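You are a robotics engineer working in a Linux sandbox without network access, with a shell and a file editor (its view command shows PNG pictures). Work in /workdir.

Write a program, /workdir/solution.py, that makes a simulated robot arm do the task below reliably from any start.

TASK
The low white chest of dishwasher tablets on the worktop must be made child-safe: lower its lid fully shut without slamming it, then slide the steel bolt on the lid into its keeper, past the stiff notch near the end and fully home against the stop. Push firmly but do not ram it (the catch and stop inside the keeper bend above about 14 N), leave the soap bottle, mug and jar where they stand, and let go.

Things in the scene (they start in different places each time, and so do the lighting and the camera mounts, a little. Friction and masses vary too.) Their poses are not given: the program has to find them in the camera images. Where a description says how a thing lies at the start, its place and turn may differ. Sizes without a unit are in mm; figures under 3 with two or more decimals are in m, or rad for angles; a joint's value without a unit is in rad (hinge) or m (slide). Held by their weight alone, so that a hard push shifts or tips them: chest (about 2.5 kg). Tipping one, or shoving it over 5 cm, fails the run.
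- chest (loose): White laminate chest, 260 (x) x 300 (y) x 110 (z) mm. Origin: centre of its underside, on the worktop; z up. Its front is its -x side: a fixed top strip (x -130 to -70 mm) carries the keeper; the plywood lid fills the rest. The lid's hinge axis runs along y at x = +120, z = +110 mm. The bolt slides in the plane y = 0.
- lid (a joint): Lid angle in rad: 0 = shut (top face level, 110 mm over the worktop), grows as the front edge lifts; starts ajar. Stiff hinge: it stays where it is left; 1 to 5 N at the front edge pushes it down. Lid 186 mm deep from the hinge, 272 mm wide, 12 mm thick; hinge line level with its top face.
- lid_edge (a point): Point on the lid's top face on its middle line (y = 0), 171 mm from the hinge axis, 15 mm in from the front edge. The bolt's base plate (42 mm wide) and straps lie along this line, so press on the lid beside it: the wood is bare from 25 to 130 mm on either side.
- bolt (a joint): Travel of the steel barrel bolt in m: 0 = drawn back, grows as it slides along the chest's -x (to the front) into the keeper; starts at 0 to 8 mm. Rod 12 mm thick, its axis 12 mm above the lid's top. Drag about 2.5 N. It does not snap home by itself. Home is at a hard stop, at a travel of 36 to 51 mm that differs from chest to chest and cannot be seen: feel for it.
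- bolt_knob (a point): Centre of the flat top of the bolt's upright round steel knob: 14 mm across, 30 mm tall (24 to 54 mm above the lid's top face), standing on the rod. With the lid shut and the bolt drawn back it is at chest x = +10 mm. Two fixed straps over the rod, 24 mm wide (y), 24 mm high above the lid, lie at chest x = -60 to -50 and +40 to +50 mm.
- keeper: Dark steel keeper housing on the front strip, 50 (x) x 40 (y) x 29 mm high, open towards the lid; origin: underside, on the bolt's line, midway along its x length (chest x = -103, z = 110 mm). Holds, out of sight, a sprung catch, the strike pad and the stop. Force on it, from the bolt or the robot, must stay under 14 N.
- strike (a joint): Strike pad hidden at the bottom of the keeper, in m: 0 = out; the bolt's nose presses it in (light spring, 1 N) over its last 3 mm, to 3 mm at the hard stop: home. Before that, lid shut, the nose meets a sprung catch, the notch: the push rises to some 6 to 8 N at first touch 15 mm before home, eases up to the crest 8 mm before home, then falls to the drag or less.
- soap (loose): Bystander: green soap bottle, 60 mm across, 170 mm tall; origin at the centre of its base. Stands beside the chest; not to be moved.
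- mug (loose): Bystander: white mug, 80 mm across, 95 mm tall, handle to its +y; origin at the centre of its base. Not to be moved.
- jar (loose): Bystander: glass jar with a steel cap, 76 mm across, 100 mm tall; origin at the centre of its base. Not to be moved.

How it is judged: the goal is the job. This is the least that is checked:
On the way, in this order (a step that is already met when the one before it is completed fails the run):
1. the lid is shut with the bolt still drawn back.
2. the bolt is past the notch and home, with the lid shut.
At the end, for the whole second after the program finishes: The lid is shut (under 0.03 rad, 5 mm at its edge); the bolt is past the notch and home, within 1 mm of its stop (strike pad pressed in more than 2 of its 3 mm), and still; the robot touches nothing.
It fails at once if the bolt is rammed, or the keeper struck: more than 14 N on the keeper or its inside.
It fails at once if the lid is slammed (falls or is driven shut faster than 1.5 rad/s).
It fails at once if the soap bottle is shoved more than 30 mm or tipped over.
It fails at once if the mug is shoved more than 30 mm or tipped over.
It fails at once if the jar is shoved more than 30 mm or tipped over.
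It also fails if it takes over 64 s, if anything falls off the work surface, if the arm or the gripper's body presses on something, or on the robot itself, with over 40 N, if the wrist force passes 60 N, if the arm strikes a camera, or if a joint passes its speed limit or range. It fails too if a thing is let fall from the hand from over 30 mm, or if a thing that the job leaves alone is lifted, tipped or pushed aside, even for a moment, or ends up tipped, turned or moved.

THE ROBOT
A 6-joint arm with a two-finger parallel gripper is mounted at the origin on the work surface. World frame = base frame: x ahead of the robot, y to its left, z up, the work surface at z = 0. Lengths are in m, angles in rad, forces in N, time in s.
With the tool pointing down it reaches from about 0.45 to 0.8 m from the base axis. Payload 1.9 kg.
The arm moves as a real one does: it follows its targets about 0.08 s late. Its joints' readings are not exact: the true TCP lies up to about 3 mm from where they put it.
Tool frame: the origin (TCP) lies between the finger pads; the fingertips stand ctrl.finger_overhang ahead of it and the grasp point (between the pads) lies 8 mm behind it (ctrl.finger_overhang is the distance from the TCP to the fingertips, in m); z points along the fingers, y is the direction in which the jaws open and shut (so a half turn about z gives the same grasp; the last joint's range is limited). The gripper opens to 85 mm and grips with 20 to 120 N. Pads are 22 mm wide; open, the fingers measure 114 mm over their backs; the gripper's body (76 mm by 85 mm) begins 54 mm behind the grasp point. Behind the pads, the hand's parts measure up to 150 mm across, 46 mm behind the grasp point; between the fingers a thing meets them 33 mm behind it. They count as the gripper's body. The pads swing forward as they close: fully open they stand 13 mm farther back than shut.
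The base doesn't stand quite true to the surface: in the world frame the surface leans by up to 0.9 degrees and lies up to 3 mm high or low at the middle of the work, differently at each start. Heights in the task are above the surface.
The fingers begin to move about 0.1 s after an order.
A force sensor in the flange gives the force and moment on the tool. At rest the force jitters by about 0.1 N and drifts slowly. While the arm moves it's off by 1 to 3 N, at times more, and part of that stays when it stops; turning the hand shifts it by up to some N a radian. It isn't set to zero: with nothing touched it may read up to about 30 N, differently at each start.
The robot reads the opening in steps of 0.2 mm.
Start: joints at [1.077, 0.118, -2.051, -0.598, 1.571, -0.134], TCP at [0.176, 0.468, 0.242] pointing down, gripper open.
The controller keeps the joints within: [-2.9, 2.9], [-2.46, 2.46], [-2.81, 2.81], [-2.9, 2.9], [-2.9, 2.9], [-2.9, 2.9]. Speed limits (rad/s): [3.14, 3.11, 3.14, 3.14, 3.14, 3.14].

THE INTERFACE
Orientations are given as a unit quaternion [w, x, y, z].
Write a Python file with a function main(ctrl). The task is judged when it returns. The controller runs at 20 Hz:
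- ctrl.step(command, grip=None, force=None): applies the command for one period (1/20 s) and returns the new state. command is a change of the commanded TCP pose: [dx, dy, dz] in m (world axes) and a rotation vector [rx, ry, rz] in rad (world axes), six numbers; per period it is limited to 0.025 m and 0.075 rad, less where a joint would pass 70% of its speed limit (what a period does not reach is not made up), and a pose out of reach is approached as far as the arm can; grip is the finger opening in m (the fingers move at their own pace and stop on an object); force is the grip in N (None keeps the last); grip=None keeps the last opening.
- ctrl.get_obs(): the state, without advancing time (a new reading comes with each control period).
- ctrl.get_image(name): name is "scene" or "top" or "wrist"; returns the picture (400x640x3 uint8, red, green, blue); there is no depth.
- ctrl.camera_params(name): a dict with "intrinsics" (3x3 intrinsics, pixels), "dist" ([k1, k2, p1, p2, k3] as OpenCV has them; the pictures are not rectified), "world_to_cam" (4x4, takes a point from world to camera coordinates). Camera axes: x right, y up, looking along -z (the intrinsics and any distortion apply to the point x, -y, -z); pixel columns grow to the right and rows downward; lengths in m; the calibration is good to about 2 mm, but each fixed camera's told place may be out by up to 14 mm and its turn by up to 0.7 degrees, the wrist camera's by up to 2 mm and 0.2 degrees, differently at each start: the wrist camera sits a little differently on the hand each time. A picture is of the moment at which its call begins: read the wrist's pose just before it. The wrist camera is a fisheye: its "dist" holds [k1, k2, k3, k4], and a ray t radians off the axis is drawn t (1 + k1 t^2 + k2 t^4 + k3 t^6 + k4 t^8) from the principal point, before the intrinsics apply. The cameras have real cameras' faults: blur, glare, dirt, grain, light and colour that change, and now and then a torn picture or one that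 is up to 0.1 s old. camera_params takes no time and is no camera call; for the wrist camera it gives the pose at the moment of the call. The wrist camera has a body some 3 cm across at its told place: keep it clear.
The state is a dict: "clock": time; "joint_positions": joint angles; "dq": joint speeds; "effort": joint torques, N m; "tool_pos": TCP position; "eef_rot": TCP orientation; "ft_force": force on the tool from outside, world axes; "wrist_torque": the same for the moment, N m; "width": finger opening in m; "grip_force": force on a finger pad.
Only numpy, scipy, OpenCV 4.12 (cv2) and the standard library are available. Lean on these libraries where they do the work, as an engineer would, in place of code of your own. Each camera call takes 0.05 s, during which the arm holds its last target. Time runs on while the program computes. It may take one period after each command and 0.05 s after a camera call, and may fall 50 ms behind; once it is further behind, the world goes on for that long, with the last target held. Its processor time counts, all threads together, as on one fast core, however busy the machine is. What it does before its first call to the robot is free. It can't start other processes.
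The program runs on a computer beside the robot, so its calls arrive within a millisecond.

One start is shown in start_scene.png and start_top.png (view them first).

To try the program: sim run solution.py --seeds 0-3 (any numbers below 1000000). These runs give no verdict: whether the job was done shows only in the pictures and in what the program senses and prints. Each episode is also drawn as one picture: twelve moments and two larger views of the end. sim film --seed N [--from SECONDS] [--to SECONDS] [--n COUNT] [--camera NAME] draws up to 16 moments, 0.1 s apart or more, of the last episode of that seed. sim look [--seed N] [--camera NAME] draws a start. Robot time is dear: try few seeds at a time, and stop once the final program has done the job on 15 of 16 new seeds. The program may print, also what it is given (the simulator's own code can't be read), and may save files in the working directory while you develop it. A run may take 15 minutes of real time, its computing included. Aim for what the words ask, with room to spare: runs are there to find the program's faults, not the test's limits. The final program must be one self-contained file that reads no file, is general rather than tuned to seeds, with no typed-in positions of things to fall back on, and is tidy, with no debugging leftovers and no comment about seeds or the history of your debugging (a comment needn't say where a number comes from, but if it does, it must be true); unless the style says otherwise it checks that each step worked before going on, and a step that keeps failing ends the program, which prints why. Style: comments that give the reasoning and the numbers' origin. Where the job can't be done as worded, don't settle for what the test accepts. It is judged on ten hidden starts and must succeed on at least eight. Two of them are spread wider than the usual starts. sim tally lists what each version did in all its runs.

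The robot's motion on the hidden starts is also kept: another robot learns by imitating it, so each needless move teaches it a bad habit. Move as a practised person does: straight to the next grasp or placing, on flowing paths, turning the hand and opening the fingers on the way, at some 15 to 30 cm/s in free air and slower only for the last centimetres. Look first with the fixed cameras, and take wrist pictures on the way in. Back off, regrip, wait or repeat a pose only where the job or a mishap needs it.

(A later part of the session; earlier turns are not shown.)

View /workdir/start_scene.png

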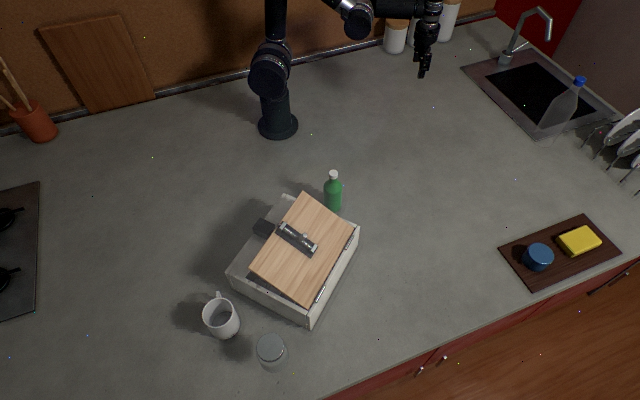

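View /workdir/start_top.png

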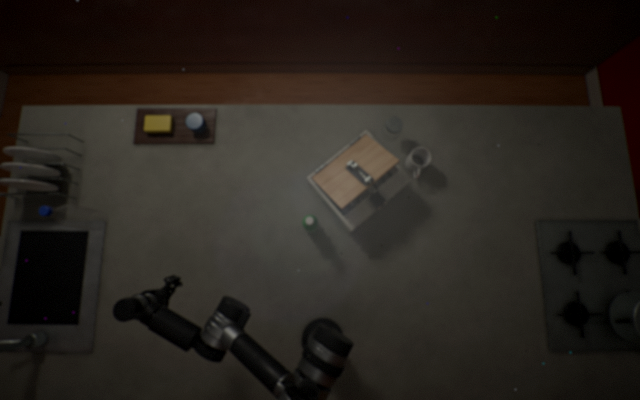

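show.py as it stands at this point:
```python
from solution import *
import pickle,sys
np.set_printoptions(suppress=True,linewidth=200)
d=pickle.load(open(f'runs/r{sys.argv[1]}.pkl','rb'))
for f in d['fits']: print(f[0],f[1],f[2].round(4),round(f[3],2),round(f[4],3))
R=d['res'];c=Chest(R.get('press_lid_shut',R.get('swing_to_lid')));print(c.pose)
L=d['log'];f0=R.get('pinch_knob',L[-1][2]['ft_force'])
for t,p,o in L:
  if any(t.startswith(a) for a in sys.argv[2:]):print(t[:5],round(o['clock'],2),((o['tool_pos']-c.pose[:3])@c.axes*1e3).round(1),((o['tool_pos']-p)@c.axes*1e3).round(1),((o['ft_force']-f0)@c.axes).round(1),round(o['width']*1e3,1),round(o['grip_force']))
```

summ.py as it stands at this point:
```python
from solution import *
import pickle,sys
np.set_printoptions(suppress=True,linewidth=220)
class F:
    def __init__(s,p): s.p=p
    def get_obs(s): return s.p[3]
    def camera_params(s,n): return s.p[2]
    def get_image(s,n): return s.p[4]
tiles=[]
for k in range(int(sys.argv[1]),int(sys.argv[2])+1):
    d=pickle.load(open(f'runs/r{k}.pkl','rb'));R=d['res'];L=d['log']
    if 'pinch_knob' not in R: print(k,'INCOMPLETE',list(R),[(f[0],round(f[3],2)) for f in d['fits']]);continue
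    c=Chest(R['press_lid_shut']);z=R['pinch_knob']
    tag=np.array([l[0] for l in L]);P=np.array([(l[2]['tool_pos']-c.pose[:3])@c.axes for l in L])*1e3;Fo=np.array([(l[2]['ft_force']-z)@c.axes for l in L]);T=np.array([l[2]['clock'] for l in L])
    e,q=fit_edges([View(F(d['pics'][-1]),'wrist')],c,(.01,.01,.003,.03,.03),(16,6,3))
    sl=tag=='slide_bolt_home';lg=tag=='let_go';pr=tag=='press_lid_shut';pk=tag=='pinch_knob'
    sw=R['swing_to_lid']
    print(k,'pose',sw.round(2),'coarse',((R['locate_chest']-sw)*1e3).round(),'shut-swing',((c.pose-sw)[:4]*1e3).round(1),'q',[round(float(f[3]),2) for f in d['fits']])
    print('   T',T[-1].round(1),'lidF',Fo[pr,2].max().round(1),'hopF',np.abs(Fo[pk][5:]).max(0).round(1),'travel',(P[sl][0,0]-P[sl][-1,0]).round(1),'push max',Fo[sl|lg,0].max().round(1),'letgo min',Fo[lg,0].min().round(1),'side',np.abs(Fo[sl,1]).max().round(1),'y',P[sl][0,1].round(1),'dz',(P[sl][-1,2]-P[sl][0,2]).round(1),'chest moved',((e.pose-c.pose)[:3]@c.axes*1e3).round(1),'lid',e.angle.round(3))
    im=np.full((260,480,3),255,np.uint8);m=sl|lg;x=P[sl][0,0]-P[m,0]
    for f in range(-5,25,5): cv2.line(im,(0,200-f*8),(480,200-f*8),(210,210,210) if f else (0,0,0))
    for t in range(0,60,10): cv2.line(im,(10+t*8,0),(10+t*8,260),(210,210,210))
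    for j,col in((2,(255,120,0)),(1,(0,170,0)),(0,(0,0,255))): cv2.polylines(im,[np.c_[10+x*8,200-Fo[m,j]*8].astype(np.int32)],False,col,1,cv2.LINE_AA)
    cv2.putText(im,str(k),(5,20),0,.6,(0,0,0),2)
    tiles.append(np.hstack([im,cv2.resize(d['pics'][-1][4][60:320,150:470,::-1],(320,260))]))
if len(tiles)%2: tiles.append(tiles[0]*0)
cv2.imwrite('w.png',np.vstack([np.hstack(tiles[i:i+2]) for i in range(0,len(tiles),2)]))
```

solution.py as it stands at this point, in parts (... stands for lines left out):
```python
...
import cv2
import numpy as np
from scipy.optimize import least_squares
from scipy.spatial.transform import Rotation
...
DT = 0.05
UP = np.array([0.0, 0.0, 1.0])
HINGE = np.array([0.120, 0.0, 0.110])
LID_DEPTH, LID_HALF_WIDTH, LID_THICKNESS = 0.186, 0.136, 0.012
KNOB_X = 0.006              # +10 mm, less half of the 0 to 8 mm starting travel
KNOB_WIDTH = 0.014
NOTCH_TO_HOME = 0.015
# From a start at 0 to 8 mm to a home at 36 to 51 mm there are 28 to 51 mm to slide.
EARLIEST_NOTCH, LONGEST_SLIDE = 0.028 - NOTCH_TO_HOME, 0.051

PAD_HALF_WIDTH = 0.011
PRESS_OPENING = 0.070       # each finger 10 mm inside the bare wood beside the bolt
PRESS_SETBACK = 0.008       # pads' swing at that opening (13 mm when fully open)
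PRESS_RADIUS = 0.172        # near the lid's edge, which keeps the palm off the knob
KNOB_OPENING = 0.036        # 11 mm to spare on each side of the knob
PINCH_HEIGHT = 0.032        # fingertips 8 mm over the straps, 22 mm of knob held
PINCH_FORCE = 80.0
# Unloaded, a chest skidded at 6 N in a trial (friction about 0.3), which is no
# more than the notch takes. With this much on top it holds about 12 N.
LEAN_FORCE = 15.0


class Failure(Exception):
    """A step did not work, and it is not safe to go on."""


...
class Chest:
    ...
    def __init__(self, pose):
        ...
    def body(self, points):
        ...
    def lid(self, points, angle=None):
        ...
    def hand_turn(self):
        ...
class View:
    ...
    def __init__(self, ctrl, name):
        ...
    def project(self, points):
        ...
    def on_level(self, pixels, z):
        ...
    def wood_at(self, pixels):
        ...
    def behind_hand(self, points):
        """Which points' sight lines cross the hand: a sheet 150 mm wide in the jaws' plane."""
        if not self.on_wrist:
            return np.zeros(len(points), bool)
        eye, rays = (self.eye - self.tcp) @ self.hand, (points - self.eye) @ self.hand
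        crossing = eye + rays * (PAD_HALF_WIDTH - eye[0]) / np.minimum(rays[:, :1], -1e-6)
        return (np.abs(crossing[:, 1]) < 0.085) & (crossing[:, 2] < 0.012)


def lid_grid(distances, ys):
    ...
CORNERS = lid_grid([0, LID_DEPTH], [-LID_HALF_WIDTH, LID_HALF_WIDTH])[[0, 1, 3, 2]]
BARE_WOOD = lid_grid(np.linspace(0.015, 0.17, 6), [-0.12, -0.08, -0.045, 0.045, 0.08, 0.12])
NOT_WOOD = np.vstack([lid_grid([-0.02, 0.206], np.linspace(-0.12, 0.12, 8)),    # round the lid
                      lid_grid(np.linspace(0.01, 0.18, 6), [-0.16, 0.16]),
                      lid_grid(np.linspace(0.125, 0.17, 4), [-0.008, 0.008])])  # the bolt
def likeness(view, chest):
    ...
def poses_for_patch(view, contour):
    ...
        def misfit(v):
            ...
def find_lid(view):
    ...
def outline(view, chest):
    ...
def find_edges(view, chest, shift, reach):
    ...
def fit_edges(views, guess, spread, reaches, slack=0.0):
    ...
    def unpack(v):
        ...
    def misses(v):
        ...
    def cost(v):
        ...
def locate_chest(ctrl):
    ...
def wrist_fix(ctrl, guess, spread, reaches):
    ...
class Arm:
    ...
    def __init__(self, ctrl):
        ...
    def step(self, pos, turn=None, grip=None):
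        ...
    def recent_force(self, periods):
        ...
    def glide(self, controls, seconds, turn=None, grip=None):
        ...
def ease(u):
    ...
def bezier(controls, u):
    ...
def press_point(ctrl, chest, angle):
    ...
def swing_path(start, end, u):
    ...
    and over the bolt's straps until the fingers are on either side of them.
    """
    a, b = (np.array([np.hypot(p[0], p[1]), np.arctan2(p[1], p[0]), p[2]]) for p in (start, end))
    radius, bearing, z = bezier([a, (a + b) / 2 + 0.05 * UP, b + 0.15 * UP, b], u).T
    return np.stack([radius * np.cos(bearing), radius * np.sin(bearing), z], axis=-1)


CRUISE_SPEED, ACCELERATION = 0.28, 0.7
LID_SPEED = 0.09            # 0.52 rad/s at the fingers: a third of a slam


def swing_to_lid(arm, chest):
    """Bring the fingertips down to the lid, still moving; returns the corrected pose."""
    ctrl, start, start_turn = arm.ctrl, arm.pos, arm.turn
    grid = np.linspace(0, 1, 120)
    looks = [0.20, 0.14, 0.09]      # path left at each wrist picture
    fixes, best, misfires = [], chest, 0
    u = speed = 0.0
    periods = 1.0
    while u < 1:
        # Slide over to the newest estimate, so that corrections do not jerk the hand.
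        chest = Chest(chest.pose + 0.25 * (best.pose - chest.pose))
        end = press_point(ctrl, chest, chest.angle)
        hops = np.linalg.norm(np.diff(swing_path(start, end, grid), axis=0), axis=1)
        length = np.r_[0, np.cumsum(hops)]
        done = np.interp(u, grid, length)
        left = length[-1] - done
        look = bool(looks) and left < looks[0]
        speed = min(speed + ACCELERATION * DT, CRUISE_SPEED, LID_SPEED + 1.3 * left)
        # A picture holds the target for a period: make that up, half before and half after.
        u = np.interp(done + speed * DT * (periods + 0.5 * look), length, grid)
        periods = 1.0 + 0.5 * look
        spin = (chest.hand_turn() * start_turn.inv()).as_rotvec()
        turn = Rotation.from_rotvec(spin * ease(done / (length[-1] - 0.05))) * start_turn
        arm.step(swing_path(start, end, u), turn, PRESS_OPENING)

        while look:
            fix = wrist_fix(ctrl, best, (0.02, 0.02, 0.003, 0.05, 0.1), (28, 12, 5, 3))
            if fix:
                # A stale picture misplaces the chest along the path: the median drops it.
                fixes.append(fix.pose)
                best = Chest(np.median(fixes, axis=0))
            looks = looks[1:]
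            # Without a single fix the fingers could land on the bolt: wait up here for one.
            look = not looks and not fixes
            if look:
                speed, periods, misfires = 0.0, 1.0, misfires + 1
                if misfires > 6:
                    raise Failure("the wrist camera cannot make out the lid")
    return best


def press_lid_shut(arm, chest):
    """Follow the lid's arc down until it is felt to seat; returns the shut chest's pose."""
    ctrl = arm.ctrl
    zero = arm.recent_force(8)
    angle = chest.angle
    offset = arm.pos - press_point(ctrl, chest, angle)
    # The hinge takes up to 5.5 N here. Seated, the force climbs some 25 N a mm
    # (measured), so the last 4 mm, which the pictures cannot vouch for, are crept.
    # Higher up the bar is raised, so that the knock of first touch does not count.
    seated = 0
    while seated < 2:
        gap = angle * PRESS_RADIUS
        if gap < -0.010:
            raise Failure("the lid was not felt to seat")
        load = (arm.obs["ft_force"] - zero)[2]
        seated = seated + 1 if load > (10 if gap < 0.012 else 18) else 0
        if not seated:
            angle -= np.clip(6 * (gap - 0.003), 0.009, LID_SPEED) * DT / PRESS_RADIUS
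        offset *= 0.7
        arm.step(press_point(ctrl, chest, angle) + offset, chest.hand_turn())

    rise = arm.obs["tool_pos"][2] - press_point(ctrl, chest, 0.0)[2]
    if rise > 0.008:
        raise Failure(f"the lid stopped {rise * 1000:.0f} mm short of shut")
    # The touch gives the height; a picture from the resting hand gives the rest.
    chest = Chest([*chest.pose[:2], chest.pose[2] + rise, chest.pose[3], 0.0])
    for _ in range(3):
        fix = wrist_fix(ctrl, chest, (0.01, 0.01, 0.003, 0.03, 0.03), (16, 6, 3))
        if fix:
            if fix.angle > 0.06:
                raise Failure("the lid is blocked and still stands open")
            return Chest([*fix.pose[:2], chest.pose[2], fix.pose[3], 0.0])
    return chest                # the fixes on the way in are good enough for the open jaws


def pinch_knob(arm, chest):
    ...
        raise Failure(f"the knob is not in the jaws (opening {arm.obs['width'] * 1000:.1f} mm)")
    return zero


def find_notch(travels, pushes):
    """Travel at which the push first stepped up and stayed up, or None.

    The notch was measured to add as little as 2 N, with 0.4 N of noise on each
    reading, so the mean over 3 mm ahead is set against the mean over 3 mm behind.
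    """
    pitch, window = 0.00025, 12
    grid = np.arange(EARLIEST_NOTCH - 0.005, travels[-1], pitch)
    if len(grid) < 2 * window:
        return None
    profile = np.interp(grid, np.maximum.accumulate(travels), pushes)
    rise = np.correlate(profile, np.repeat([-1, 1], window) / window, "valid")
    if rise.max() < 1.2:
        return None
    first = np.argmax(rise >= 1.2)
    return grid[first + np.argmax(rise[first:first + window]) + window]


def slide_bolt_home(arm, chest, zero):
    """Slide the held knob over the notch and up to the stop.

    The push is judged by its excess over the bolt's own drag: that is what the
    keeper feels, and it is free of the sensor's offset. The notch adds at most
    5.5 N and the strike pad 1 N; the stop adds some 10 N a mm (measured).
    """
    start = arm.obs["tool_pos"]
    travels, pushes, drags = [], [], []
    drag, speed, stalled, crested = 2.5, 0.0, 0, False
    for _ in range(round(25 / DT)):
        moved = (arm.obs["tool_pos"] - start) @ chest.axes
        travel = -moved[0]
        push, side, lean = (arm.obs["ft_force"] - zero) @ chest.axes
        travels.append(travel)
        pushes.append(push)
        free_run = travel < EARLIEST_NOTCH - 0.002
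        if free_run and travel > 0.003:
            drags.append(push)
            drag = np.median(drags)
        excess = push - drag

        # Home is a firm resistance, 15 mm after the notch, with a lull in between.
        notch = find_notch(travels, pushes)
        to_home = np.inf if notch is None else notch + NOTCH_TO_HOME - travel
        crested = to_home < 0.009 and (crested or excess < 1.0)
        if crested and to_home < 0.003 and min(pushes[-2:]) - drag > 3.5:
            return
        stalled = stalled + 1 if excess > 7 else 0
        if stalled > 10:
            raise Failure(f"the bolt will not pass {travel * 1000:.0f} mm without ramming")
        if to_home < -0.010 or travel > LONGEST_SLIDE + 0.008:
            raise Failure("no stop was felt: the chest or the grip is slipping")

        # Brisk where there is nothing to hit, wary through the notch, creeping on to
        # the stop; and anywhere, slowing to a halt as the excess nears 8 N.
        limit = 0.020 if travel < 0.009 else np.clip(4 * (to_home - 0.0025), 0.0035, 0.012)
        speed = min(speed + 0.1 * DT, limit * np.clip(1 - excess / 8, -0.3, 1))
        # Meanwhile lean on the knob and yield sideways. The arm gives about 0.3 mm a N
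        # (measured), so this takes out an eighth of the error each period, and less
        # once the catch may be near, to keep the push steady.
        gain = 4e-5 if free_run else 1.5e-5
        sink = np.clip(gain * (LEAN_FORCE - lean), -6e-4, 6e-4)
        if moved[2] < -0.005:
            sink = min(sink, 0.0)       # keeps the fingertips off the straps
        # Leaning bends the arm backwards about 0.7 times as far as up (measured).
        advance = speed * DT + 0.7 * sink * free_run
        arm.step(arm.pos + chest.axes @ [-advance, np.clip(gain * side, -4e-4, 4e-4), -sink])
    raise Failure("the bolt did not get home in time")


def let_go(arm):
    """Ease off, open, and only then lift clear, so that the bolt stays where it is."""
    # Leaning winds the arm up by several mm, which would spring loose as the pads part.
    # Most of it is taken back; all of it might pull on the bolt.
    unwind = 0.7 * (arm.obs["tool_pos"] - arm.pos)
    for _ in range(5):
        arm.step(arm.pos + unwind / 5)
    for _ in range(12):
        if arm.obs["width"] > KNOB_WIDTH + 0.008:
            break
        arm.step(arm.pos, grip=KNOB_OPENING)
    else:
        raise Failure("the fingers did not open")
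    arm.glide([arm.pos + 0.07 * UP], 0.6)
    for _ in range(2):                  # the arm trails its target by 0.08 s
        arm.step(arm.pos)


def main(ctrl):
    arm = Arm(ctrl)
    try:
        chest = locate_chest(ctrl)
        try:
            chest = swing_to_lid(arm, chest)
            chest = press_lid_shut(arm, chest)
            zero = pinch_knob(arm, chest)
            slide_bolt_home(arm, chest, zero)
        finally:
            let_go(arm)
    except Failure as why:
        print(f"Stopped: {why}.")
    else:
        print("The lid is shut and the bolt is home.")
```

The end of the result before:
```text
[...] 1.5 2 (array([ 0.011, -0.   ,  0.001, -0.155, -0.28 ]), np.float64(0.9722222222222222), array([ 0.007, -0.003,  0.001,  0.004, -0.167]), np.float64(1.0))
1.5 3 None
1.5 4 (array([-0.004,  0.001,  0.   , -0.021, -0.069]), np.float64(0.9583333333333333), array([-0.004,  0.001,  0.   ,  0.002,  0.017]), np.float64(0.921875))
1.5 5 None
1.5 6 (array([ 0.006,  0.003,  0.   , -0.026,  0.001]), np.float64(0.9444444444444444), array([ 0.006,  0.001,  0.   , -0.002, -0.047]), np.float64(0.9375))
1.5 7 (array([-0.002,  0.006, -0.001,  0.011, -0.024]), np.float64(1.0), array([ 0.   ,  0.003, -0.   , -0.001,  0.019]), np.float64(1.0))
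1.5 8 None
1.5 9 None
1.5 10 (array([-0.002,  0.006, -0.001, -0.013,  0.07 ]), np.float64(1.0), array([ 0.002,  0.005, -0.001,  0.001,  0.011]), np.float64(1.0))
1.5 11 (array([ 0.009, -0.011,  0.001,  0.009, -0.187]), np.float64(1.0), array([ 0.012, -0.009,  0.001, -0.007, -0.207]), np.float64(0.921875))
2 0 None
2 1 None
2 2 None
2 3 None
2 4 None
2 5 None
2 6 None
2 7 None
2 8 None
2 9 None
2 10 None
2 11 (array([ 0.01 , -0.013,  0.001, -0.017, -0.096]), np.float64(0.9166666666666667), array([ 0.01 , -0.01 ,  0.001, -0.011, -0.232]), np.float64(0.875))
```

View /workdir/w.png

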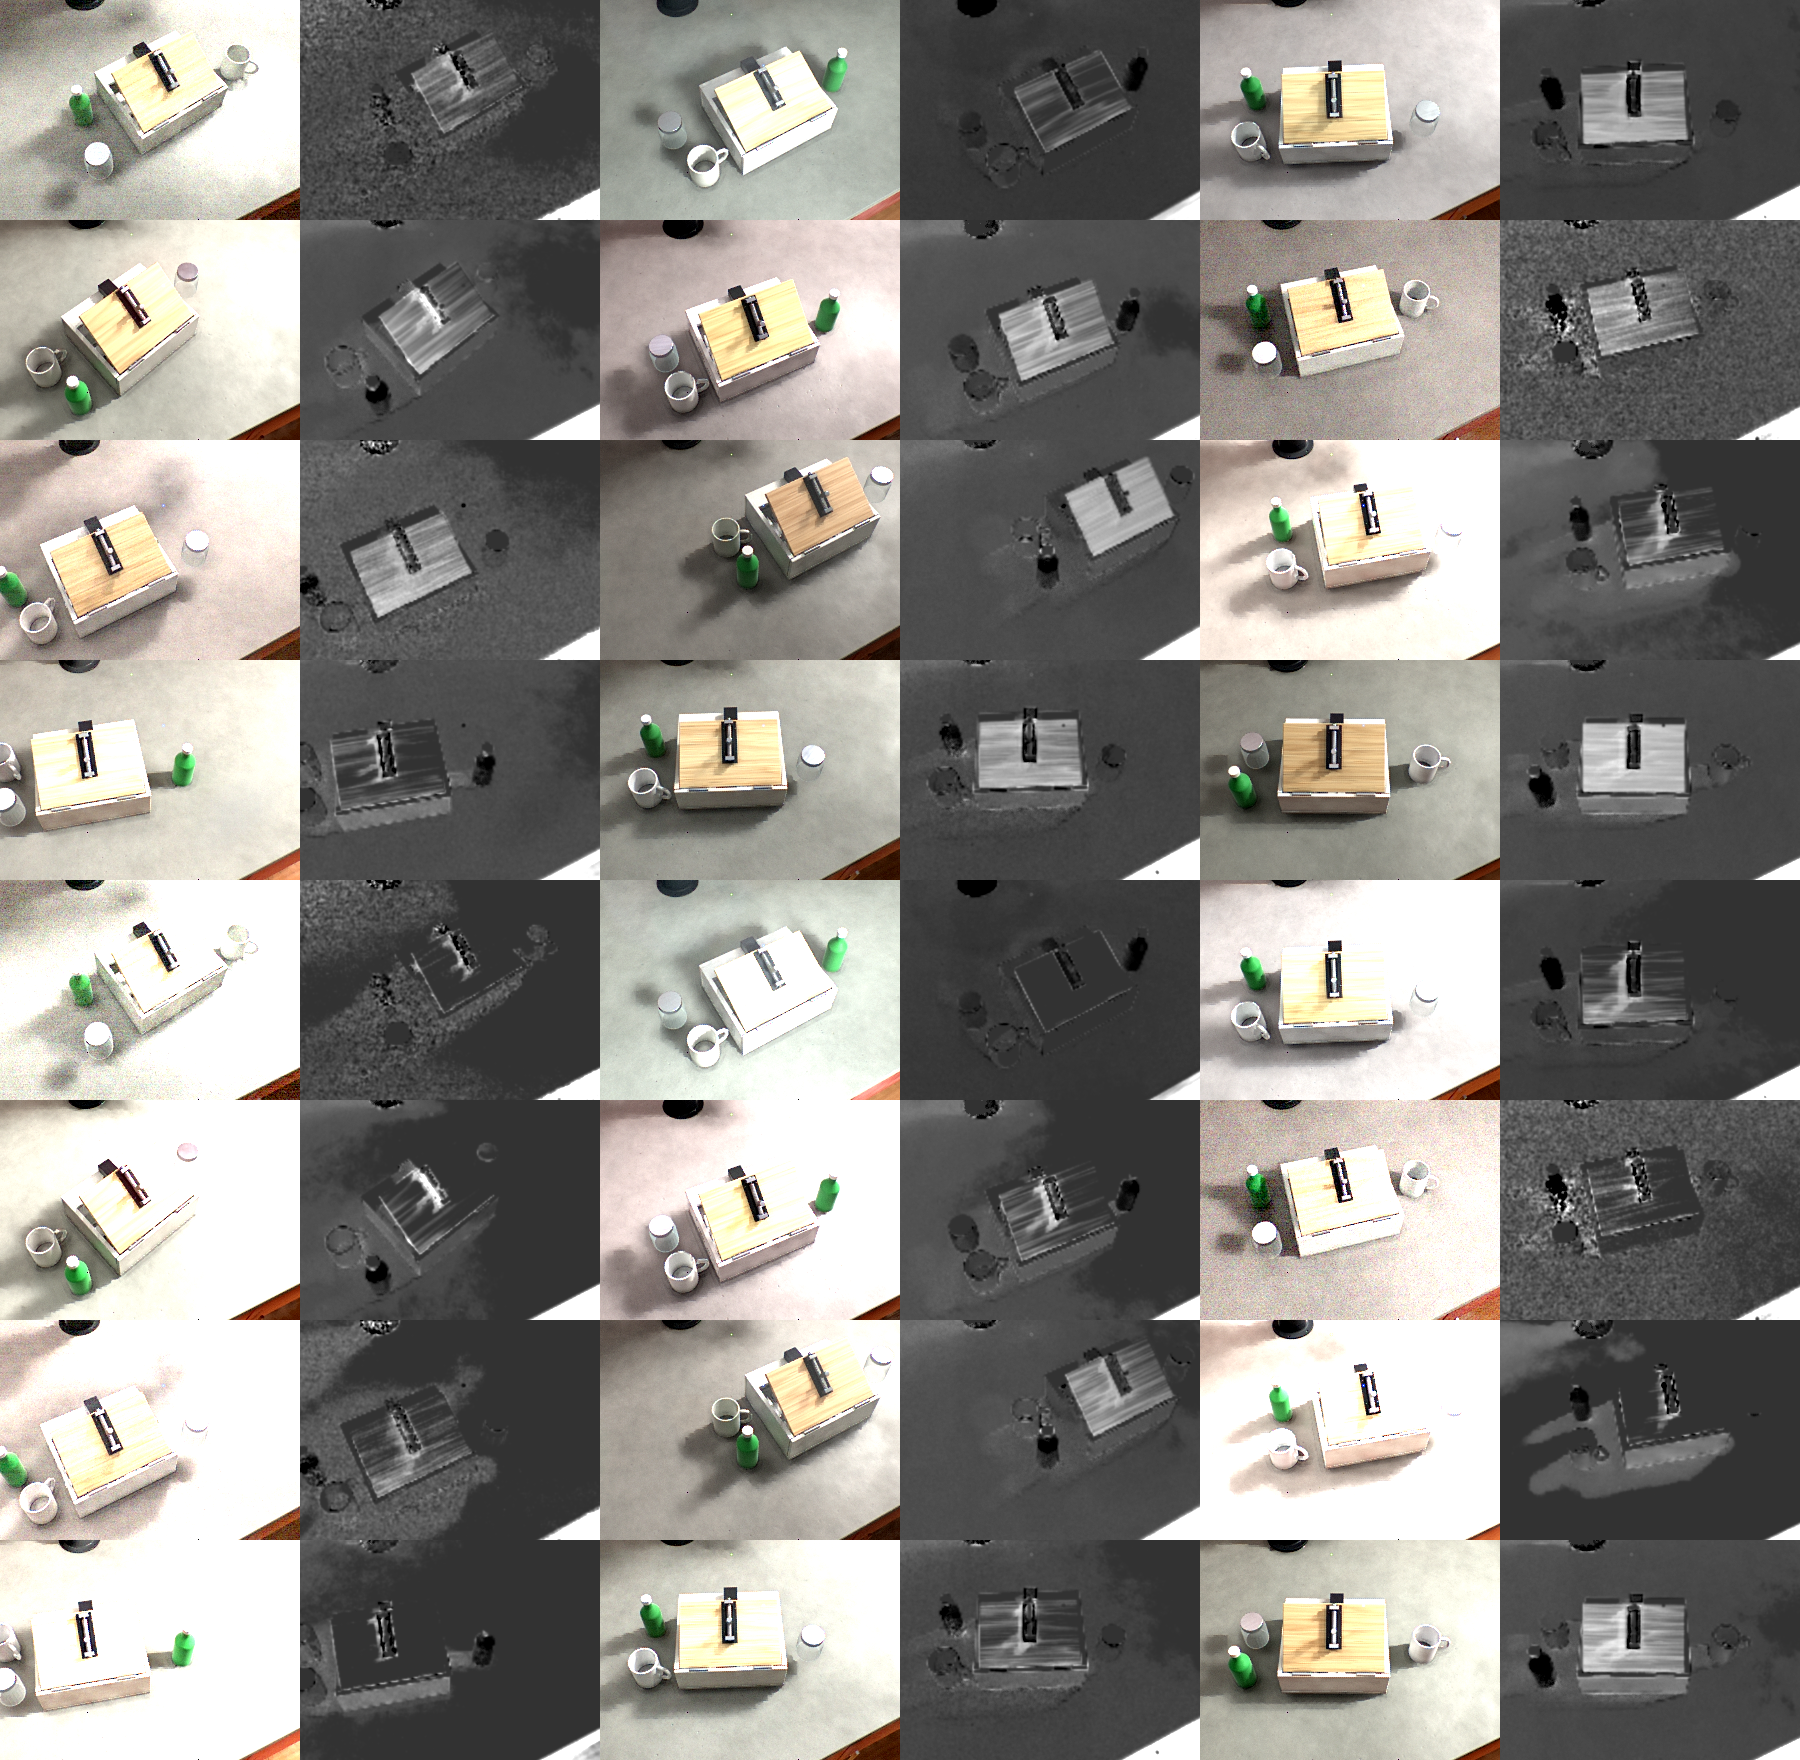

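```bash
cd /workdir; sed -i 's/(0.02, 0.02, 0.003, 0.05, 0.1), (28/(0.02, 0.02, 0.003, 0.05, 0.15), (28/' solution.py; cat solution.py wrap.py > dbg.py; for s in 101 102 103 104 105 106; do sim run dbg.py --seeds $s | grep -v -e drawn -e '1 run' -e printed; done; python3 summ.py 5 10
```

View /workdir/w.png

```text
seed 101: ran (12.6 s)
  peaks (forces smoothed over 0.04 s; joint_speed as a share of its limit): {'wrist_N': 21.68, 'joint_speed': 0.23}
    The lid is shut and the bolt is home.
    run 5
seed 102: ran (13.0 s)
  peaks (forces smoothed over 0.04 s; joint_speed as a share of its limit): {'wrist_N': 26.58, 'joint_speed': 0.22}
    The lid is shut and the bolt is home.
    run 6
seed 103: ran (13.2 s)
  peaks (forces smoothed over 0.04 s; joint_speed as a share of its limit): {'wrist_N': 21.14, 'joint_speed': 0.21}
    The lid is shut and the bolt is home.
    run 7
seed 104: ran (12.7 s)
  peaks (forces smoothed over 0.04 s; joint_speed as a share of its limit): {'wrist_N': 19.14, 'joint_speed': 0.2}
    The lid is shut and the bolt is home.
    run 8
seed 105: ran (12.4 s)
  peaks (forces smoothed over 0.04 s; joint_speed as a share of its limit): {'wrist_N': 26.32, 'joint_speed': 0.22}
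    The lid is shut and the bolt is home.
    run 9
seed 106: ran (13.05 s)
  peaks (forces smoothed over 0.04 s; joint_speed as a share of its limit): {'wrist_N': 23.48, 'joint_speed': 0.22}
    The lid is shut and the bolt is home.
    run 10
5 pose [ 0.56 -0.04 -0.    0.08  0.45] coarse [ -2.   1.   1.  11. -28.] shut-swing [-0.3  1.  -0.8 10. ] q [0.99, 0.89, 0.94, 1.0, 0.93]
   T 11.2 lidF 20.0 hopF [2.4 2.2 2.1] travel 36.9 push max 9.8 letgo min -0.6 side 6.9 y 0.7 dz -0.8 chest moved [0.  0.4 2. ] lid -0.002
6 pose [ 0.53  0.03 -0.01  0.22  0.55] coarse [  1.  -5.   6.   5. -33.] shut-swing [-1.   2.3  3.2  2.9] q [0.97, 1.0, 1.0, 1.0, 0.93]
   T 11.6 lidF 23.5 hopF [2.4 6.4 1.6] travel 45.0 push max 9.3 letgo min -0.5 side 7.3 y -0.7 dz -0.3 chest moved [ 0.   0.9 -0.7] lid 0.0
7 pose [ 0.52 -0.13 -0.    0.11  0.67] coarse [ -2.  -2.   3.   5. -29.] shut-swing [-0.5  1.1 -1.3  2.8] q [0.91, 1.0, 1.0, 0.94, 0.83]
   T 11.8 lidF 20.2 hopF [1.8 1.5 0.9] travel 34.7 push max 8.9 letgo min -0.5 side 6.3 y -0.0 dz -0.5 chest moved [0.5 0.5 1.4] lid -0.001
8 pose [ 0.59 -0.03 -0.   -0.5   0.42] coarse [ -3.   6.   2.   4. -34.] shut-swing [-0.3  4.   1.6  4.8] q [1.0, 1.0, 0.92, 1.0, 1.0]
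   T 11.3 lidF 17.1 hopF [3.  2.6 1.9] travel 39.1 push max 8.6 letgo min -1.3 side 6.5 y -0.4 dz 0.2 chest moved [ 0.4 -0.1  0.2] lid 0.007
9 pose [0.51 0.16 0.   0.03 0.51] coarse [ -2.   5.  -0.  -4. -30.] shut-swing [-1.9  1.9  1.3  6.4] q [0.94, 1.0, 0.94, 0.97, 0.87]
   T 11.0 lidF 22.9 hopF [3.2 3.4 1.3] travel 43.8 push max 9.5 letgo min -0.7 side 9.1 y 1.1 dz 0.1 chest moved [-0.4 -0.8 -0.1] lid 0.007
10 pose [ 0.54 -0.    0.   -0.07  0.46] coarse [  4. -18.   2.  10. -15.] shut-swing [ 0.1  2.6 -1.6  3.2] q [0.95, 1.0, 1.0, 1.0, 0.83]
   T 11.6 lidF 20.6 hopF [2.1 4.4 2.6] travel 42.9 push max 9.9 letgo min -0.4 side 7.7 y -0.8 dz -0.7 chest moved [0.3 0.9 2.4] lid 0.001
```

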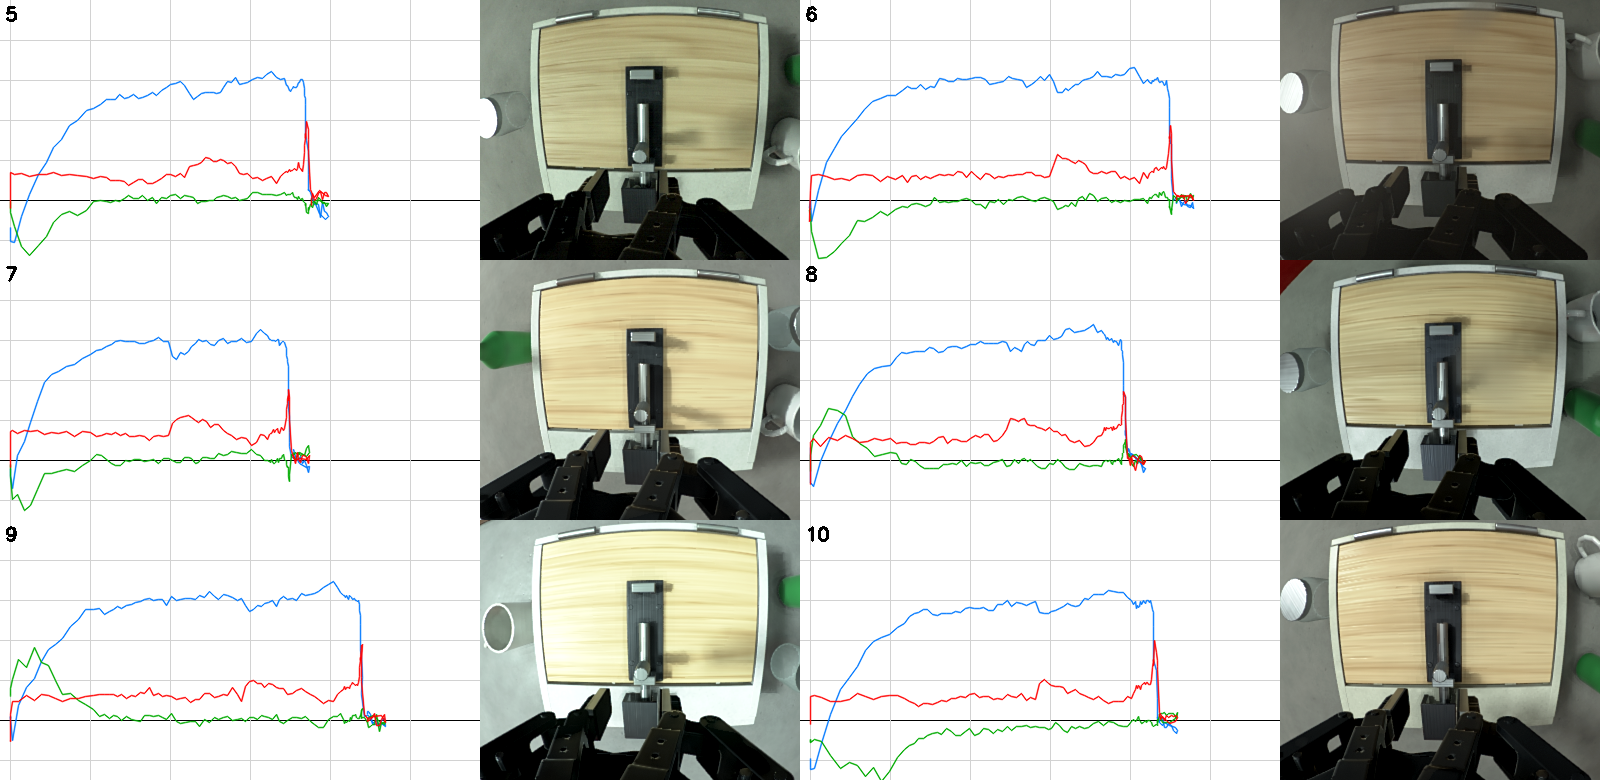

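```bash
cd /workdir; python3 - <<'E'
s=open('solution.py').read()
def rep(a,b):
    global s
    assert s.count(a)==1,a
    s=s.replace(a,b)
rep('''    reading, so the mean over 3 mm ahead is set against the mean over 3 mm behind.
''','''    reading, so the mean over 3 mm ahead is set against the mean over 3 mm behind.
    A step that the stop has not followed within 19 mm was no notch, and is dropped.
''')
rep('''    grid = np.arange(EARLIEST_NOTCH - 0.005, travels[-1], pitch)
''','''    earliest = max(EARLIEST_NOTCH - 0.002, travels[-1] - NOTCH_TO_HOME - 0.004)
    grid = np.arange(earliest - window * pitch, travels[-1], pitch)
''')
rep("if to_home < -0.010 or travel >","if travel >")
rep('''            return
        stalled''','''            return travel, max(pushes)
        stalled''')
rep('''    """Slide the held knob over the notch and up to the stop.
''','''    """Slide the held knob over the notch to the stop; returns the travel and the peak push.
''')
rep("            slide_bolt_home(arm, chest, zero)","            travel, push = slide_bolt_home(arm, chest, zero)")
rep('''print("The lid is shut and the bolt is home.")''','''print(f"The lid is shut and the bolt is home ({travel * 1000:.0f} mm slid, {push:.1f} N).")''')
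open('solution.py','w').write(s)
E
cat > t6.py <<'E'
from solution import *
import pickle
for k in range(11):
    d=pickle.load(open(f'runs/r{k}.pkl','rb'));c=Chest(d['res']['press_lid_shut']);L=[l[2] for l in d['log'] if l[0]=='slide_bolt_home']
    t=np.array([-(o['tool_pos']-L[0]['tool_pos'])@c.axes[:,0] for o in L]);p=np.array([o['ft_force']@c.axes[:,0] for o in L])
    g=np.arange(.008,t[-1],.00025);r=np.correlate(np.interp(g,np.maximum.accumulate(t),p),np.repeat([-1,1],12)/12,'valid');x=t[-1]-g[12:12+len(r)-1];r=r[:len(x)]
    drag=np.median(p[(t>.003)&(t<.011)]);h=t[-1]-t
    print(k,'notch at',round((t[-1]-find_notch(t,p))*1e3,1),'rise',r[(x>.012)&(x<.017)].max().round(2),'false',r[x>.018].max().round(2),'lull',(p[(h<.008)&(h>.002)].min()-drag).round(2),'strike',(p[(h<.003)&(h>.0008)].max()-drag).round(2),'n creep',np.sum(h<.003))
E
python3 t6.py; python3 show.py 6 press | tail -16; python3 show.py 9 pinch
```

```text
0 notch at 14.5 rise 1.83 false 0.58 lull -0.35 strike 1.9 n creep 22
1 notch at 14.7 rise 2.19 false 0.7 lull -0.74 strike 1.24 n creep 21
2 notch at 14.2 rise 1.84 false 0.7 lull -0.56 strike 1.61 n creep 22
3 notch at 14.5 rise 1.8 false 0.66 lull -0.62 strike 1.4 n creep 22
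4 notch at 14.5 rise 2.04 false 0.46 lull -0.64 strike 1.58 n creep 21
5 notch at 14.5 rise 1.54 false 0.7 lull -1.1 strike 1.53 n creep 19
6 notch at 14.5 rise 1.89 false 0.4 lull -0.54 strike 1.39 n creep 20
7 notch at 14.5 rise 2.22 false -0.02 lull -1.59 strike 0.65 n creep 19
8 notch at 14.5 rise 1.93 false 0.55 lull -0.8 strike 1.67 n creep 21
9 notch at 14.2 rise 1.32 false 0.51 lull -0.65 strike 1.89 n creep 19
10 notch at 14.2 rise 1.6 false 0.68 lull -0.9 strike 1.75 n creep 20
press 3.85 [-37.9  -2.2 133.2] [2.1 0.2 9.5] [0.3 2.1 2.8] 70.0 1
press 3.9 [-38.4  -2.1 128.8] [1.8 0.2 8.3] [1.2 2.1 1.6] 70.0 1
press 3.95 [-38.8  -2.1 124.7] [1.5 0.3 6.5] [3.  2.2 2.1] 70.0 1
press 4.0 [-39.1  -2.1 121.4] [1.3 0.2 4.8] [1.8 0.8 1.6] 70.0 1
press 4.05 [-39.4  -2.2 119. ] [1.1 0.2 3.6] [2.  0.8 2.3] 70.0 1
press 4.1 [-39.6  -2.3 117.4] [0.9 0.1 2.8] [2.  0.8 2. ] 70.0 1
press 4.15 [-39.7  -2.3 116.4] [0.8 0.1 2.3] [1.8 0.8 2. ] 70.0 1
press 4.2 [-39.8  -2.3 115.7] [0.7 0.  2.1] [1.8 1.1 2.7] 70.0 1
press 4.25 [-39.8  -2.3 115.2] [0.7 0.  2. ] [2.6 1.4 2.4] 70.0 1
press 4.3 [-39.8  -2.3 114.8] [0.7 0.  2. ] [2.4 1.  2.7] 70.0 1
press 4.35 [-39.9  -2.4 114.3] [0.6 0.  2. ] [2.6 0.6 2.7] 70.0 1
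press 4.4 [-40.   -2.4 113.8] [0.6 0.  1.9] [3.1 0.1 2.8] 70.0 1
press 4.45 [-40.   -2.4 113.2] [0.5 0.  1.8] [ 1.4 -0.1  6.1] 70.0 4
press 4.5 [-39.8  -2.4 113.1] [ 0.7 -0.   2.1] [-8.5  2.5 17.5] 70.0 9
press 4.55 [-39.7  -2.4 113. ] [ 0.8 -0.   2.1] [-11.9   3.4  23. ] 70.0 11
press 4.6 [-39.7  -2.4 113. ] [ 0.8 -0.   2. ] [-12.7   3.1  23.5] 70.0 12
locate_chest 2 [0.5049 0.1641 0.0004 0.0252 0.4789] 0.94 0.024
swing_to_lid 1 [0.5071 0.1594 0.0012 0.0349 0.5092] 1.0 0.008
swing_to_lid 1 [ 0.5085  0.1471  0.0006 -0.0036  0.5085] 0.94 0.008
swing_to_lid 1 [ 0.5063  0.1597 -0.0002  0.0291  0.5208] 0.97 0.014
press_lid_shut 1 [0.5052 0.1614 0.0008 0.0355 0.0125] 0.87 0.008
[0.50515642 0.16136095 0.00187678 0.03553371 0.        ]
pinch 4.25 [-38.6  -1.4 113. ] [ 0.6  0.3 -0. ] [-14.   -3.5  21.8] 70.0 11
pinch 4.3 [-38.7  -1.4 113.1] [ 0.5  0.3 -4.7] [-6.3 -1.7 12.3] 70.0 6
pinch 4.35 [-40.3  -1.6 113.5] [ -1.2   0.1 -10.8] [ 0.4 -0.8 -0.8] 70.0 0
pinch 4.4 [-42.4  -2.  115.9] [ -3.6  -0.3 -15.5] [ 0.1 -0.9 -1.4] 70.0 0
pinch 4.45 [-42.7  -2.  121.7] [ -4.7  -0.4 -16.4] [-0.8  0.1 -0.4] 70.0 0
pinch 4.5 [-41.6  -1.8 129.4] [ -5.2  -0.2 -14.3] [-0.1 -1.3  0.2] 70.0 0
pinch 4.55 [-39.7  -1.5 136.8] [ -6.2  -0.  -11. ] [-0.1 -0.   0.3] 64.2 0
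pinch 4.6 [-37.   -1.1 142.7] [-7.9  0.2 -7.8] [0.3 0.4 1.1] 57.0 0
pinch 4.65 [-33.4  -0.5 146.7] [-10.3   0.6  -5.2] [-0.6 -0.   1. ] 49.5 0
pinch 4.7 [-28.4   0.2 149.8] [-12.5   1.1  -2.9] [-1.  -0.1  0.7] 41.9 0
pinch 4.75 [-22.    1.3 152.1] [-13.8   1.8  -0.8] [-0.7 -1.   1.3] 36.3 0
pinch 4.8 [-14.6   2.2 153.1] [-13.6   2.5   0.1] [-0.5  0.4  1.3] 36.1 0
pinch 4.85 [ -7.3   2.8 153.1] [-11.4   2.9   0.1] [-0.1 -0.6 -0.1] 36.1 0
pinch 4.9 [ -1.2   3.2 152.8] [-7.2  3.2 -0.2] [0.9 0.1 0.2] 36.1 0
pinch 4.95 [  2.8   3.3 152.4] [-3.2  3.3 -0.6] [ 0.6 -0.1 -0.4] 36.1 0
pinch 5.0 [  4.2   3.  152. ] [-1.8  3.  -1. ] [ 0.4 -0.   0.1] 36.1 0
pinch 5.05 [  4.3   2.6 151.9] [-1.7  2.6 -1.1] [0. 0. 0.] 30.1 0
pinch 5.1 [  4.3   2.  151.7] [-1.7  2.  -1.3] [-0.1 -0.  -0.1] 24.4 0
pinch 5.15 [  4.3   1.6 151.5] [-1.7  1.6 -1.5] [0.1 0.2 0.6] 22.1 0
pinch 5.2 [  4.4   1.2 151.6] [-1.6  1.1 -1.4] [-0.2 -0.5  0.9] 20.2 0
pinch 5.25 [  4.8   0.8 151.8] [-1.2  0.9 -1.2] [-0.1 -0.1  0.6] 18.0 0
pinch 5.3 [  5.1   0.6 152. ] [-0.9  0.6 -1. ] [-0.4 -0.5  0.6] 16.1 0
pinch 5.35 [  5.2   0.9 152.1] [-0.8  1.  -0.9] [-0.6  3.  -0.4] 14.2 2
pinch 5.4 [  5.2   1.1 152.2] [-0.8  1.  -0.8] [-2.8  3.4  1. ] 12.6 31
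pinch 5.45 [  5.4   1.1 152.3] [-0.6  0.8 -0.7] [-3.2  3.2  1.2] 11.4 68
```

```bash
cd /workdir; python3 - <<'E'
s=open('solution.py').read()
def rep(a,b):
    global s
    assert s.count(a)==1,a
    s=s.replace(a,b)
rep('''    The notch was measured to add as little as 2 N, with 0.4 N of noise on each
    reading, so the mean over 3 mm ahead is set against the mean over 3 mm behind.
''','''    Single readings are too noisy, so the mean over 3 mm ahead is set against the
    mean over 3 mm behind. Measured so, a notch gives 1.3 to 2.2 N and noise 0.7 N.
''')
rep('''    if rise.max() < 1.2:
        return None
    first = np.argmax(rise >= 1.2)
''','''    stepped = rise > 1.0
    if not stepped.any():
        return None
    first = np.argmax(stepped)
''')
rep('''# Unloaded, a chest skidded at 6 N in a trial (friction about 0.3), which is no
# more than the notch takes. With this much on top it holds about 12 N.
''','''# The chest's friction on the worktop measured about 0.3, so it skids at 7 N, which
# the notch may well take. With this much on top it holds about 12 N.
''')
a=s.index("\n    def glide"); b=s.index("\n\ndef ease")
s=s[:a]+s[b:]
rep('''    arm.glide([arm.pos + 0.07 * UP], 0.6)
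    for _ in range(2):                  # the arm trails its target by 0.08 s
        arm.step(arm.pos)
''','''    start = arm.pos
    for u in ease(np.arange(1, 15) / 12):   # two periods over, as the arm trails by 0.08 s
        arm.step(start + 0.07 * u * UP)
''')
rep('''CRUISE_SPEED, ACCELERATION = 0.28, 0.7
LID_SPEED = 0.09            # 0.52 rad/s at the fingers: a third of a slam


''','')
rep('''PAD_HALF_WIDTH = 0.011
''','''CRUISE_SPEED, ACCELERATION = 0.28, 0.7
LID_SPEED = 0.09            # 0.52 rad/s at the fingers: a third of a slam

PAD_HALF_WIDTH = 0.011
''')
rep("a sheet 150 mm wide in the jaws' plane.","a sheet a little over its 150 mm width.")
rep('''"""Which points' sight lines cross the hand: a sheet''','''"""Which points the hand hides, taking it as a sheet''')
open('solution.py','w').write(s)
E
sed -n 275,500p solution.py; sim run solution.py --seeds 200-207 | grep -v -e drawn -e printed
```

```text
                if share > 0.75:
                    return chest
    raise Failure("the lid was not found in the fixed cameras")


def wrist_fix(ctrl, guess, spread, reaches):
    """Chest pose from one wrist picture, or None if the picture does not fit."""
    chest, share = fit_edges([View(ctrl, "wrist")], guess, spread, reaches)
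    return chest if share > 0.7 else None


# ---------------------------------------------------------------- moving

class Arm:
    """Keeps the commanded pose, so that moves can be given as absolute targets."""

    def __init__(self, ctrl):
        self.ctrl = ctrl
        self.obs = ctrl.get_obs()
        self.pos = np.array(self.obs["tool_pos"])
        self.turn = Rotation.from_quat(self.obs["eef_rot"], scalar_first=True)
        self.forces = [self.obs["ft_force"]]

    def step(self, pos, turn=None, grip=None):
        move = pos - self.pos
        spin = np.zeros(3) if turn is None else (turn * self.turn.inv()).as_rotvec()
        # Stay inside the limits per period, or the command would be cut short unnoticed.
        move *= 0.024 / max(np.linalg.norm(move), 0.024)
        spin *= 0.072 / max(np.linalg.norm(spin), 0.072)
        self.obs = self.ctrl.step(np.r_[move, spin], grip=grip, force=PINCH_FORCE)
        self.pos = self.pos + move
        self.turn = Rotation.from_rotvec(spin) * self.turn
        self.forces.append(self.obs["ft_force"])

    def recent_force(self, periods):
        """The sensor's offset drifts and moves with the hand, so each contact gets a fresh zero."""
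        return np.median(self.forces[-periods:], axis=0)


def ease(u):
    u = np.clip(u, 0, 1)
    return u * u * (3 - 2 * u)


def bezier(controls, u):
    u = np.asarray(u)[..., None]
    while len(controls) > 1:
        controls = [a + (b - a) * u for a, b in zip(controls, controls[1:])]
    return controls[0]


def press_point(ctrl, chest, angle):
    """TCP position that rests the fingertips' near edge on the lid at this angle."""
    overhang = ctrl.finger_overhang - PRESS_SETBACK
    return chest.lid([PRESS_RADIUS, 0, 0], angle) + chest.axes @ [PAD_HALF_WIDTH, 0, overhang]


def swing_path(start, end, u):
    """Points at `u` on a curve that arrives from straight above.

    It is drawn in radius, bearing and height, because a straight line would cut
    inside the 0.45 m that the arm needs. It stays well over the 170 mm bottle,
    and over the bolt's straps until the fingers are on either side of them.
    """
    a, b = (np.array([np.hypot(p[0], p[1]), np.arctan2(p[1], p[0]), p[2]]) for p in (start, end))
    radius, bearing, z = bezier([a, (a + b) / 2 + 0.05 * UP, b + 0.15 * UP, b], u).T
    return np.stack([radius * np.cos(bearing), radius * np.sin(bearing), z], axis=-1)


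def swing_to_lid(arm, chest):
    """Bring the fingertips down to the lid, still moving; returns the corrected pose."""
    ctrl, start, start_turn = arm.ctrl, arm.pos, arm.turn
    grid = np.linspace(0, 1, 120)
    looks = [0.20, 0.14, 0.09]      # path left at each wrist picture
    fixes, best, misfires = [], chest, 0
    u = speed = 0.0
    periods = 1.0
    while u < 1:
        # Slide over to the newest estimate, so that corrections do not jerk the hand.
        chest = Chest(chest.pose + 0.25 * (best.pose - chest.pose))
        end = press_point(ctrl, chest, chest.angle)
        hops = np.linalg.norm(np.diff(swing_path(start, end, grid), axis=0), axis=1)
        length = np.r_[0, np.cumsum(hops)]
        done = np.interp(u, grid, length)
        left = length[-1] - done
        look = bool(looks) and left < looks[0]
        speed = min(speed + ACCELERATION * DT, CRUISE_SPEED, LID_SPEED + 1.3 * left)
        # A picture holds the target for a period: make that up, half before and half after.
        u = np.interp(done + speed * DT * (periods + 0.5 * look), length, grid)
        periods = 1.0 + 0.5 * look
        spin = (chest.hand_turn() * start_turn.inv()).as_rotvec()
        turn = Rotation.from_rotvec(spin * ease(done / (length[-1] - 0.05))) * start_turn
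        arm.step(swing_path(start, end, u), turn, PRESS_OPENING)

        while look:
            fix = wrist_fix(ctrl, best, (0.02, 0.02, 0.003, 0.05, 0.15), (28, 12, 5, 3))
            if fix:
                # A stale picture misplaces the chest along the path: the median drops it.
                fixes.append(fix.pose)
                best = Chest(np.median(fixes, axis=0))
            looks = looks[1:]
            # Without a single fix the fingers could land on the bolt: wait up here for one.
            look = not looks and not fixes
            if look:
                speed, periods, misfires = 0.0, 1.0, misfires + 1
                if misfires > 6:
                    raise Failure("the wrist camera cannot make out the lid")
    return best


def press_lid_shut(arm, chest):
    """Follow the lid's arc down until it is felt to seat; returns the shut chest's pose."""
    ctrl = arm.ctrl
    zero = arm.recent_force(8)
    angle = chest.angle
    offset = arm.pos - press_point(ctrl, chest, angle)
    # The hinge takes up to 5.5 N here. Seated, the force climbs some 25 N a mm
    # (measured), so the last 4 mm, which the pictures cannot vouch for, are crept.
    # Higher up the bar is raised, so that the knock of first touch does not count.
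    seated = 0
    while seated < 2:
        gap = angle * PRESS_RADIUS
        if gap < -0.010:
            raise Failure("the lid was not felt to seat")
        load = (arm.obs["ft_force"] - zero)[2]
        seated = seated + 1 if load > (10 if gap < 0.012 else 18) else 0
        if not seated:
            angle -= np.clip(6 * (gap - 0.003), 0.009, LID_SPEED) * DT / PRESS_RADIUS
        offset *= 0.7
        arm.step(press_point(ctrl, chest, angle) + offset, chest.hand_turn())

    rise = arm.obs["tool_pos"][2] - press_point(ctrl, chest, 0.0)[2]
    if rise > 0.008:
        raise Failure(f"the lid stopped {rise * 1000:.0f} mm short of shut")
    # The touch gives the height; a picture from the resting hand gives the rest.
    chest = Chest([*chest.pose[:2], chest.pose[2] + rise, chest.pose[3], 0.0])
    for _ in range(3):
        fix = wrist_fix(ctrl, chest, (0.01, 0.01, 0.003, 0.03, 0.03), (16, 6, 3))
        if fix:
            if fix.angle > 0.06:
                raise Failure("the lid is blocked and still stands open")
            return Chest([*fix.pose[:2], chest.pose[2], fix.pose[3], 0.0])
    return chest                # the fixes on the way in are good enough for the open jaws


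def pinch_knob(arm, chest):
    """Hop from the lid to the knob and grip it; returns the force sensor's zero."""
    grasp = chest.body([KNOB_X, 0, HINGE[2] + PINCH_HEIGHT + arm.ctrl.finger_overhang])
    # Rise first: the palm has to pass over the knob and the closing pads swing down.
    corner = np.r_[arm.pos[:2], grasp[2]]
    controls = [arm.pos, corner, corner, grasp]
    for u in ease(np.linspace(0, 1, 15)[1:]):
        arm.step(bezier(controls, u), chest.hand_turn(), KNOB_OPENING if u > 0.2 else None)

    # Close gently, giving way sideways, so that the pad that lands first does not shove the chest.
    for opening in (0.028, 0.024, 0.022, 0.020):
        arm.step(arm.pos, grip=opening)
    zero = arm.recent_force(3)
    across = chest.axes[:, 1]
    for opening in np.maximum(0.018 - 0.002 * np.arange(24), 0):
        side = (arm.obs["ft_force"] - zero) @ across
        arm.step(arm.pos + across * np.clip(6e-5 * side, -5e-4, 5e-4), grip=opening)
        if arm.obs["grip_force"] > 0.5 * PINCH_FORCE:
            break
    # Under this grip the pads give, and the opening reads about 3 mm less than the knob.
    if not KNOB_WIDTH - 0.007 < arm.obs["width"] < KNOB_WIDTH + 0.003:
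        raise Failure(f"the knob is not in the jaws (opening {arm.obs['width'] * 1000:.1f} mm)")
    return zero


def find_notch(travels, pushes):
    """Travel at which the push first stepped up and stayed up, or None.

    Single readings are too noisy, so the mean over 3 mm ahead is set against the
    mean over 3 mm behind. Measured so, a notch gives 1.3 to 2.2 N and noise 0.7 N.
    A step that the stop has not followed within 19 mm was no notch, and is dropped.
    """
    pitch, window = 0.00025, 12
    earliest = max(EARLIEST_NOTCH - 0.002, travels[-1] - NOTCH_TO_HOME - 0.004)
    grid = np.arange(earliest - window * pitch, travels[-1], pitch)
    if len(grid) < 2 * window:
        return None
    profile = np.interp(grid, np.maximum.accumulate(travels), pushes)
    rise = np.correlate(profile, np.repeat([-1, 1], window) / window, "valid")
    stepped = rise > 1.0
    if not stepped.any():
        return None
    first = np.argmax(stepped)
    return grid[first + np.argmax(rise[first:first + window]) + window]


def slide_bolt_home(arm, chest, zero):
    """Slide the held knob over the notch to the stop; returns the travel and the peak push.

    The push is judged by its excess over the bolt's own drag: that is what the
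    keeper feels, and it is free of the sensor's offset. The notch adds at most
    5.5 N and the strike pad 1 N; the stop adds some 10 N a mm (measured).
    """
    start = arm.obs["tool_pos"]
    travels, pushes, drags = [], [], []
    drag, speed, stalled, crested = 2.5, 0.0, 0, False
    for _ in range(round(25 / DT)):
        moved = (arm.obs["tool_pos"] - start) @ chest.axes
        travel = -moved[0]
        push, side, lean = (arm.obs["ft_force"] - zero) @ chest.axes
        travels.append(travel)
        pushes.append(push)
        free_run = travel < EARLIEST_NOTCH - 0.002
        if free_run and travel > 0.003:
            drags.append(push)
            drag = np.median(drags)
        excess = push - drag

        # Home is a firm resistance, 15 mm after the notch, with a lull in between.
        notch = find_notch(travels, pushes)
        to_home = np.inf if notch is None else notch + NOTCH_TO_HOME - travel
        crested = to_home < 0.009 and (crested or excess < 1.0)
        if crested and to_home < 0.003 and min(pushes[-2:]) - drag > 3.5:
            return travel, max(pushes)
        stalled = stalled + 1 if excess > 7 else 0
        if stalled > 10:
            raise Failure(f"the bolt will not pass {travel * 1000:.0f} mm without ramming")
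        if travel > LONGEST_SLIDE + 0.008:
            raise Failure("no stop was felt: the chest or the grip is slipping")

        # Brisk where there is nothing to hit, wary through the notch, creeping on to
seed 200: ran (12.85 s)
  peaks (forces smoothed over 0.04 s; joint_speed as a share of its limit): {'wrist_N': 19.48, 'joint_speed': 0.28}
    The lid is shut and the bolt is home (45 mm slid, 5.9 N).
seed 201: ran (12.3 s)
  peaks (forces smoothed over 0.04 s; joint_speed as a share of its limit): {'wrist_N': 20.87, 'joint_speed': 0.24}
    The lid is shut and the bolt is home (41 mm slid, 8.2 N).
seed 202: ran (12.55 s)
  peaks (forces smoothed over 0.04 s; joint_speed as a share of its limit): {'wrist_N': 21.74, 'joint_speed': 0.19}
    The lid is shut and the bolt is home (39 mm slid, 8.3 N).
seed 203: ran (12.5 s)
  peaks (forces smoothed over 0.04 s; joint_speed as a share of its limit): {'wrist_N': 18.43, 'joint_speed': 0.25}
    The lid is shut and the bolt is home (42 mm slid, 6.7 N).
seed 204: ran (11.65 s)
  peaks (forces smoothed over 0.04 s; joint_speed as a share of its limit): {'wrist_N': 20.24, 'joint_speed': 0.23}
    The lid is shut and the bolt is home (36 mm slid, 7.0 N).
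seed 205: ran (13.35 s)
  peaks (forces smoothed over 0.04 s; joint_speed as a share of its limit): {'wrist_N': 21.28, 'joint_speed': 0.19}
    The lid is shut and the bolt is home (45 mm slid, 7.5 N).
seed 206: ran (13.0 s)
  peaks (forces smoothed over 0.04 s; joint_speed as a share of its limit): {'wrist_N': 20.98, 'joint_speed': 0.22}
    The lid is shut and the bolt is home (44 mm slid, 7.8 N).
seed 207: ran (11.85 s)
  peaks (forces smoothed over 0.04 s; joint_speed as a share of its limit): {'wrist_N': 24.02, 'joint_speed': 0.21}
    The lid is shut and the bolt is home (38 mm slid, 7.6 N).
8 run
```

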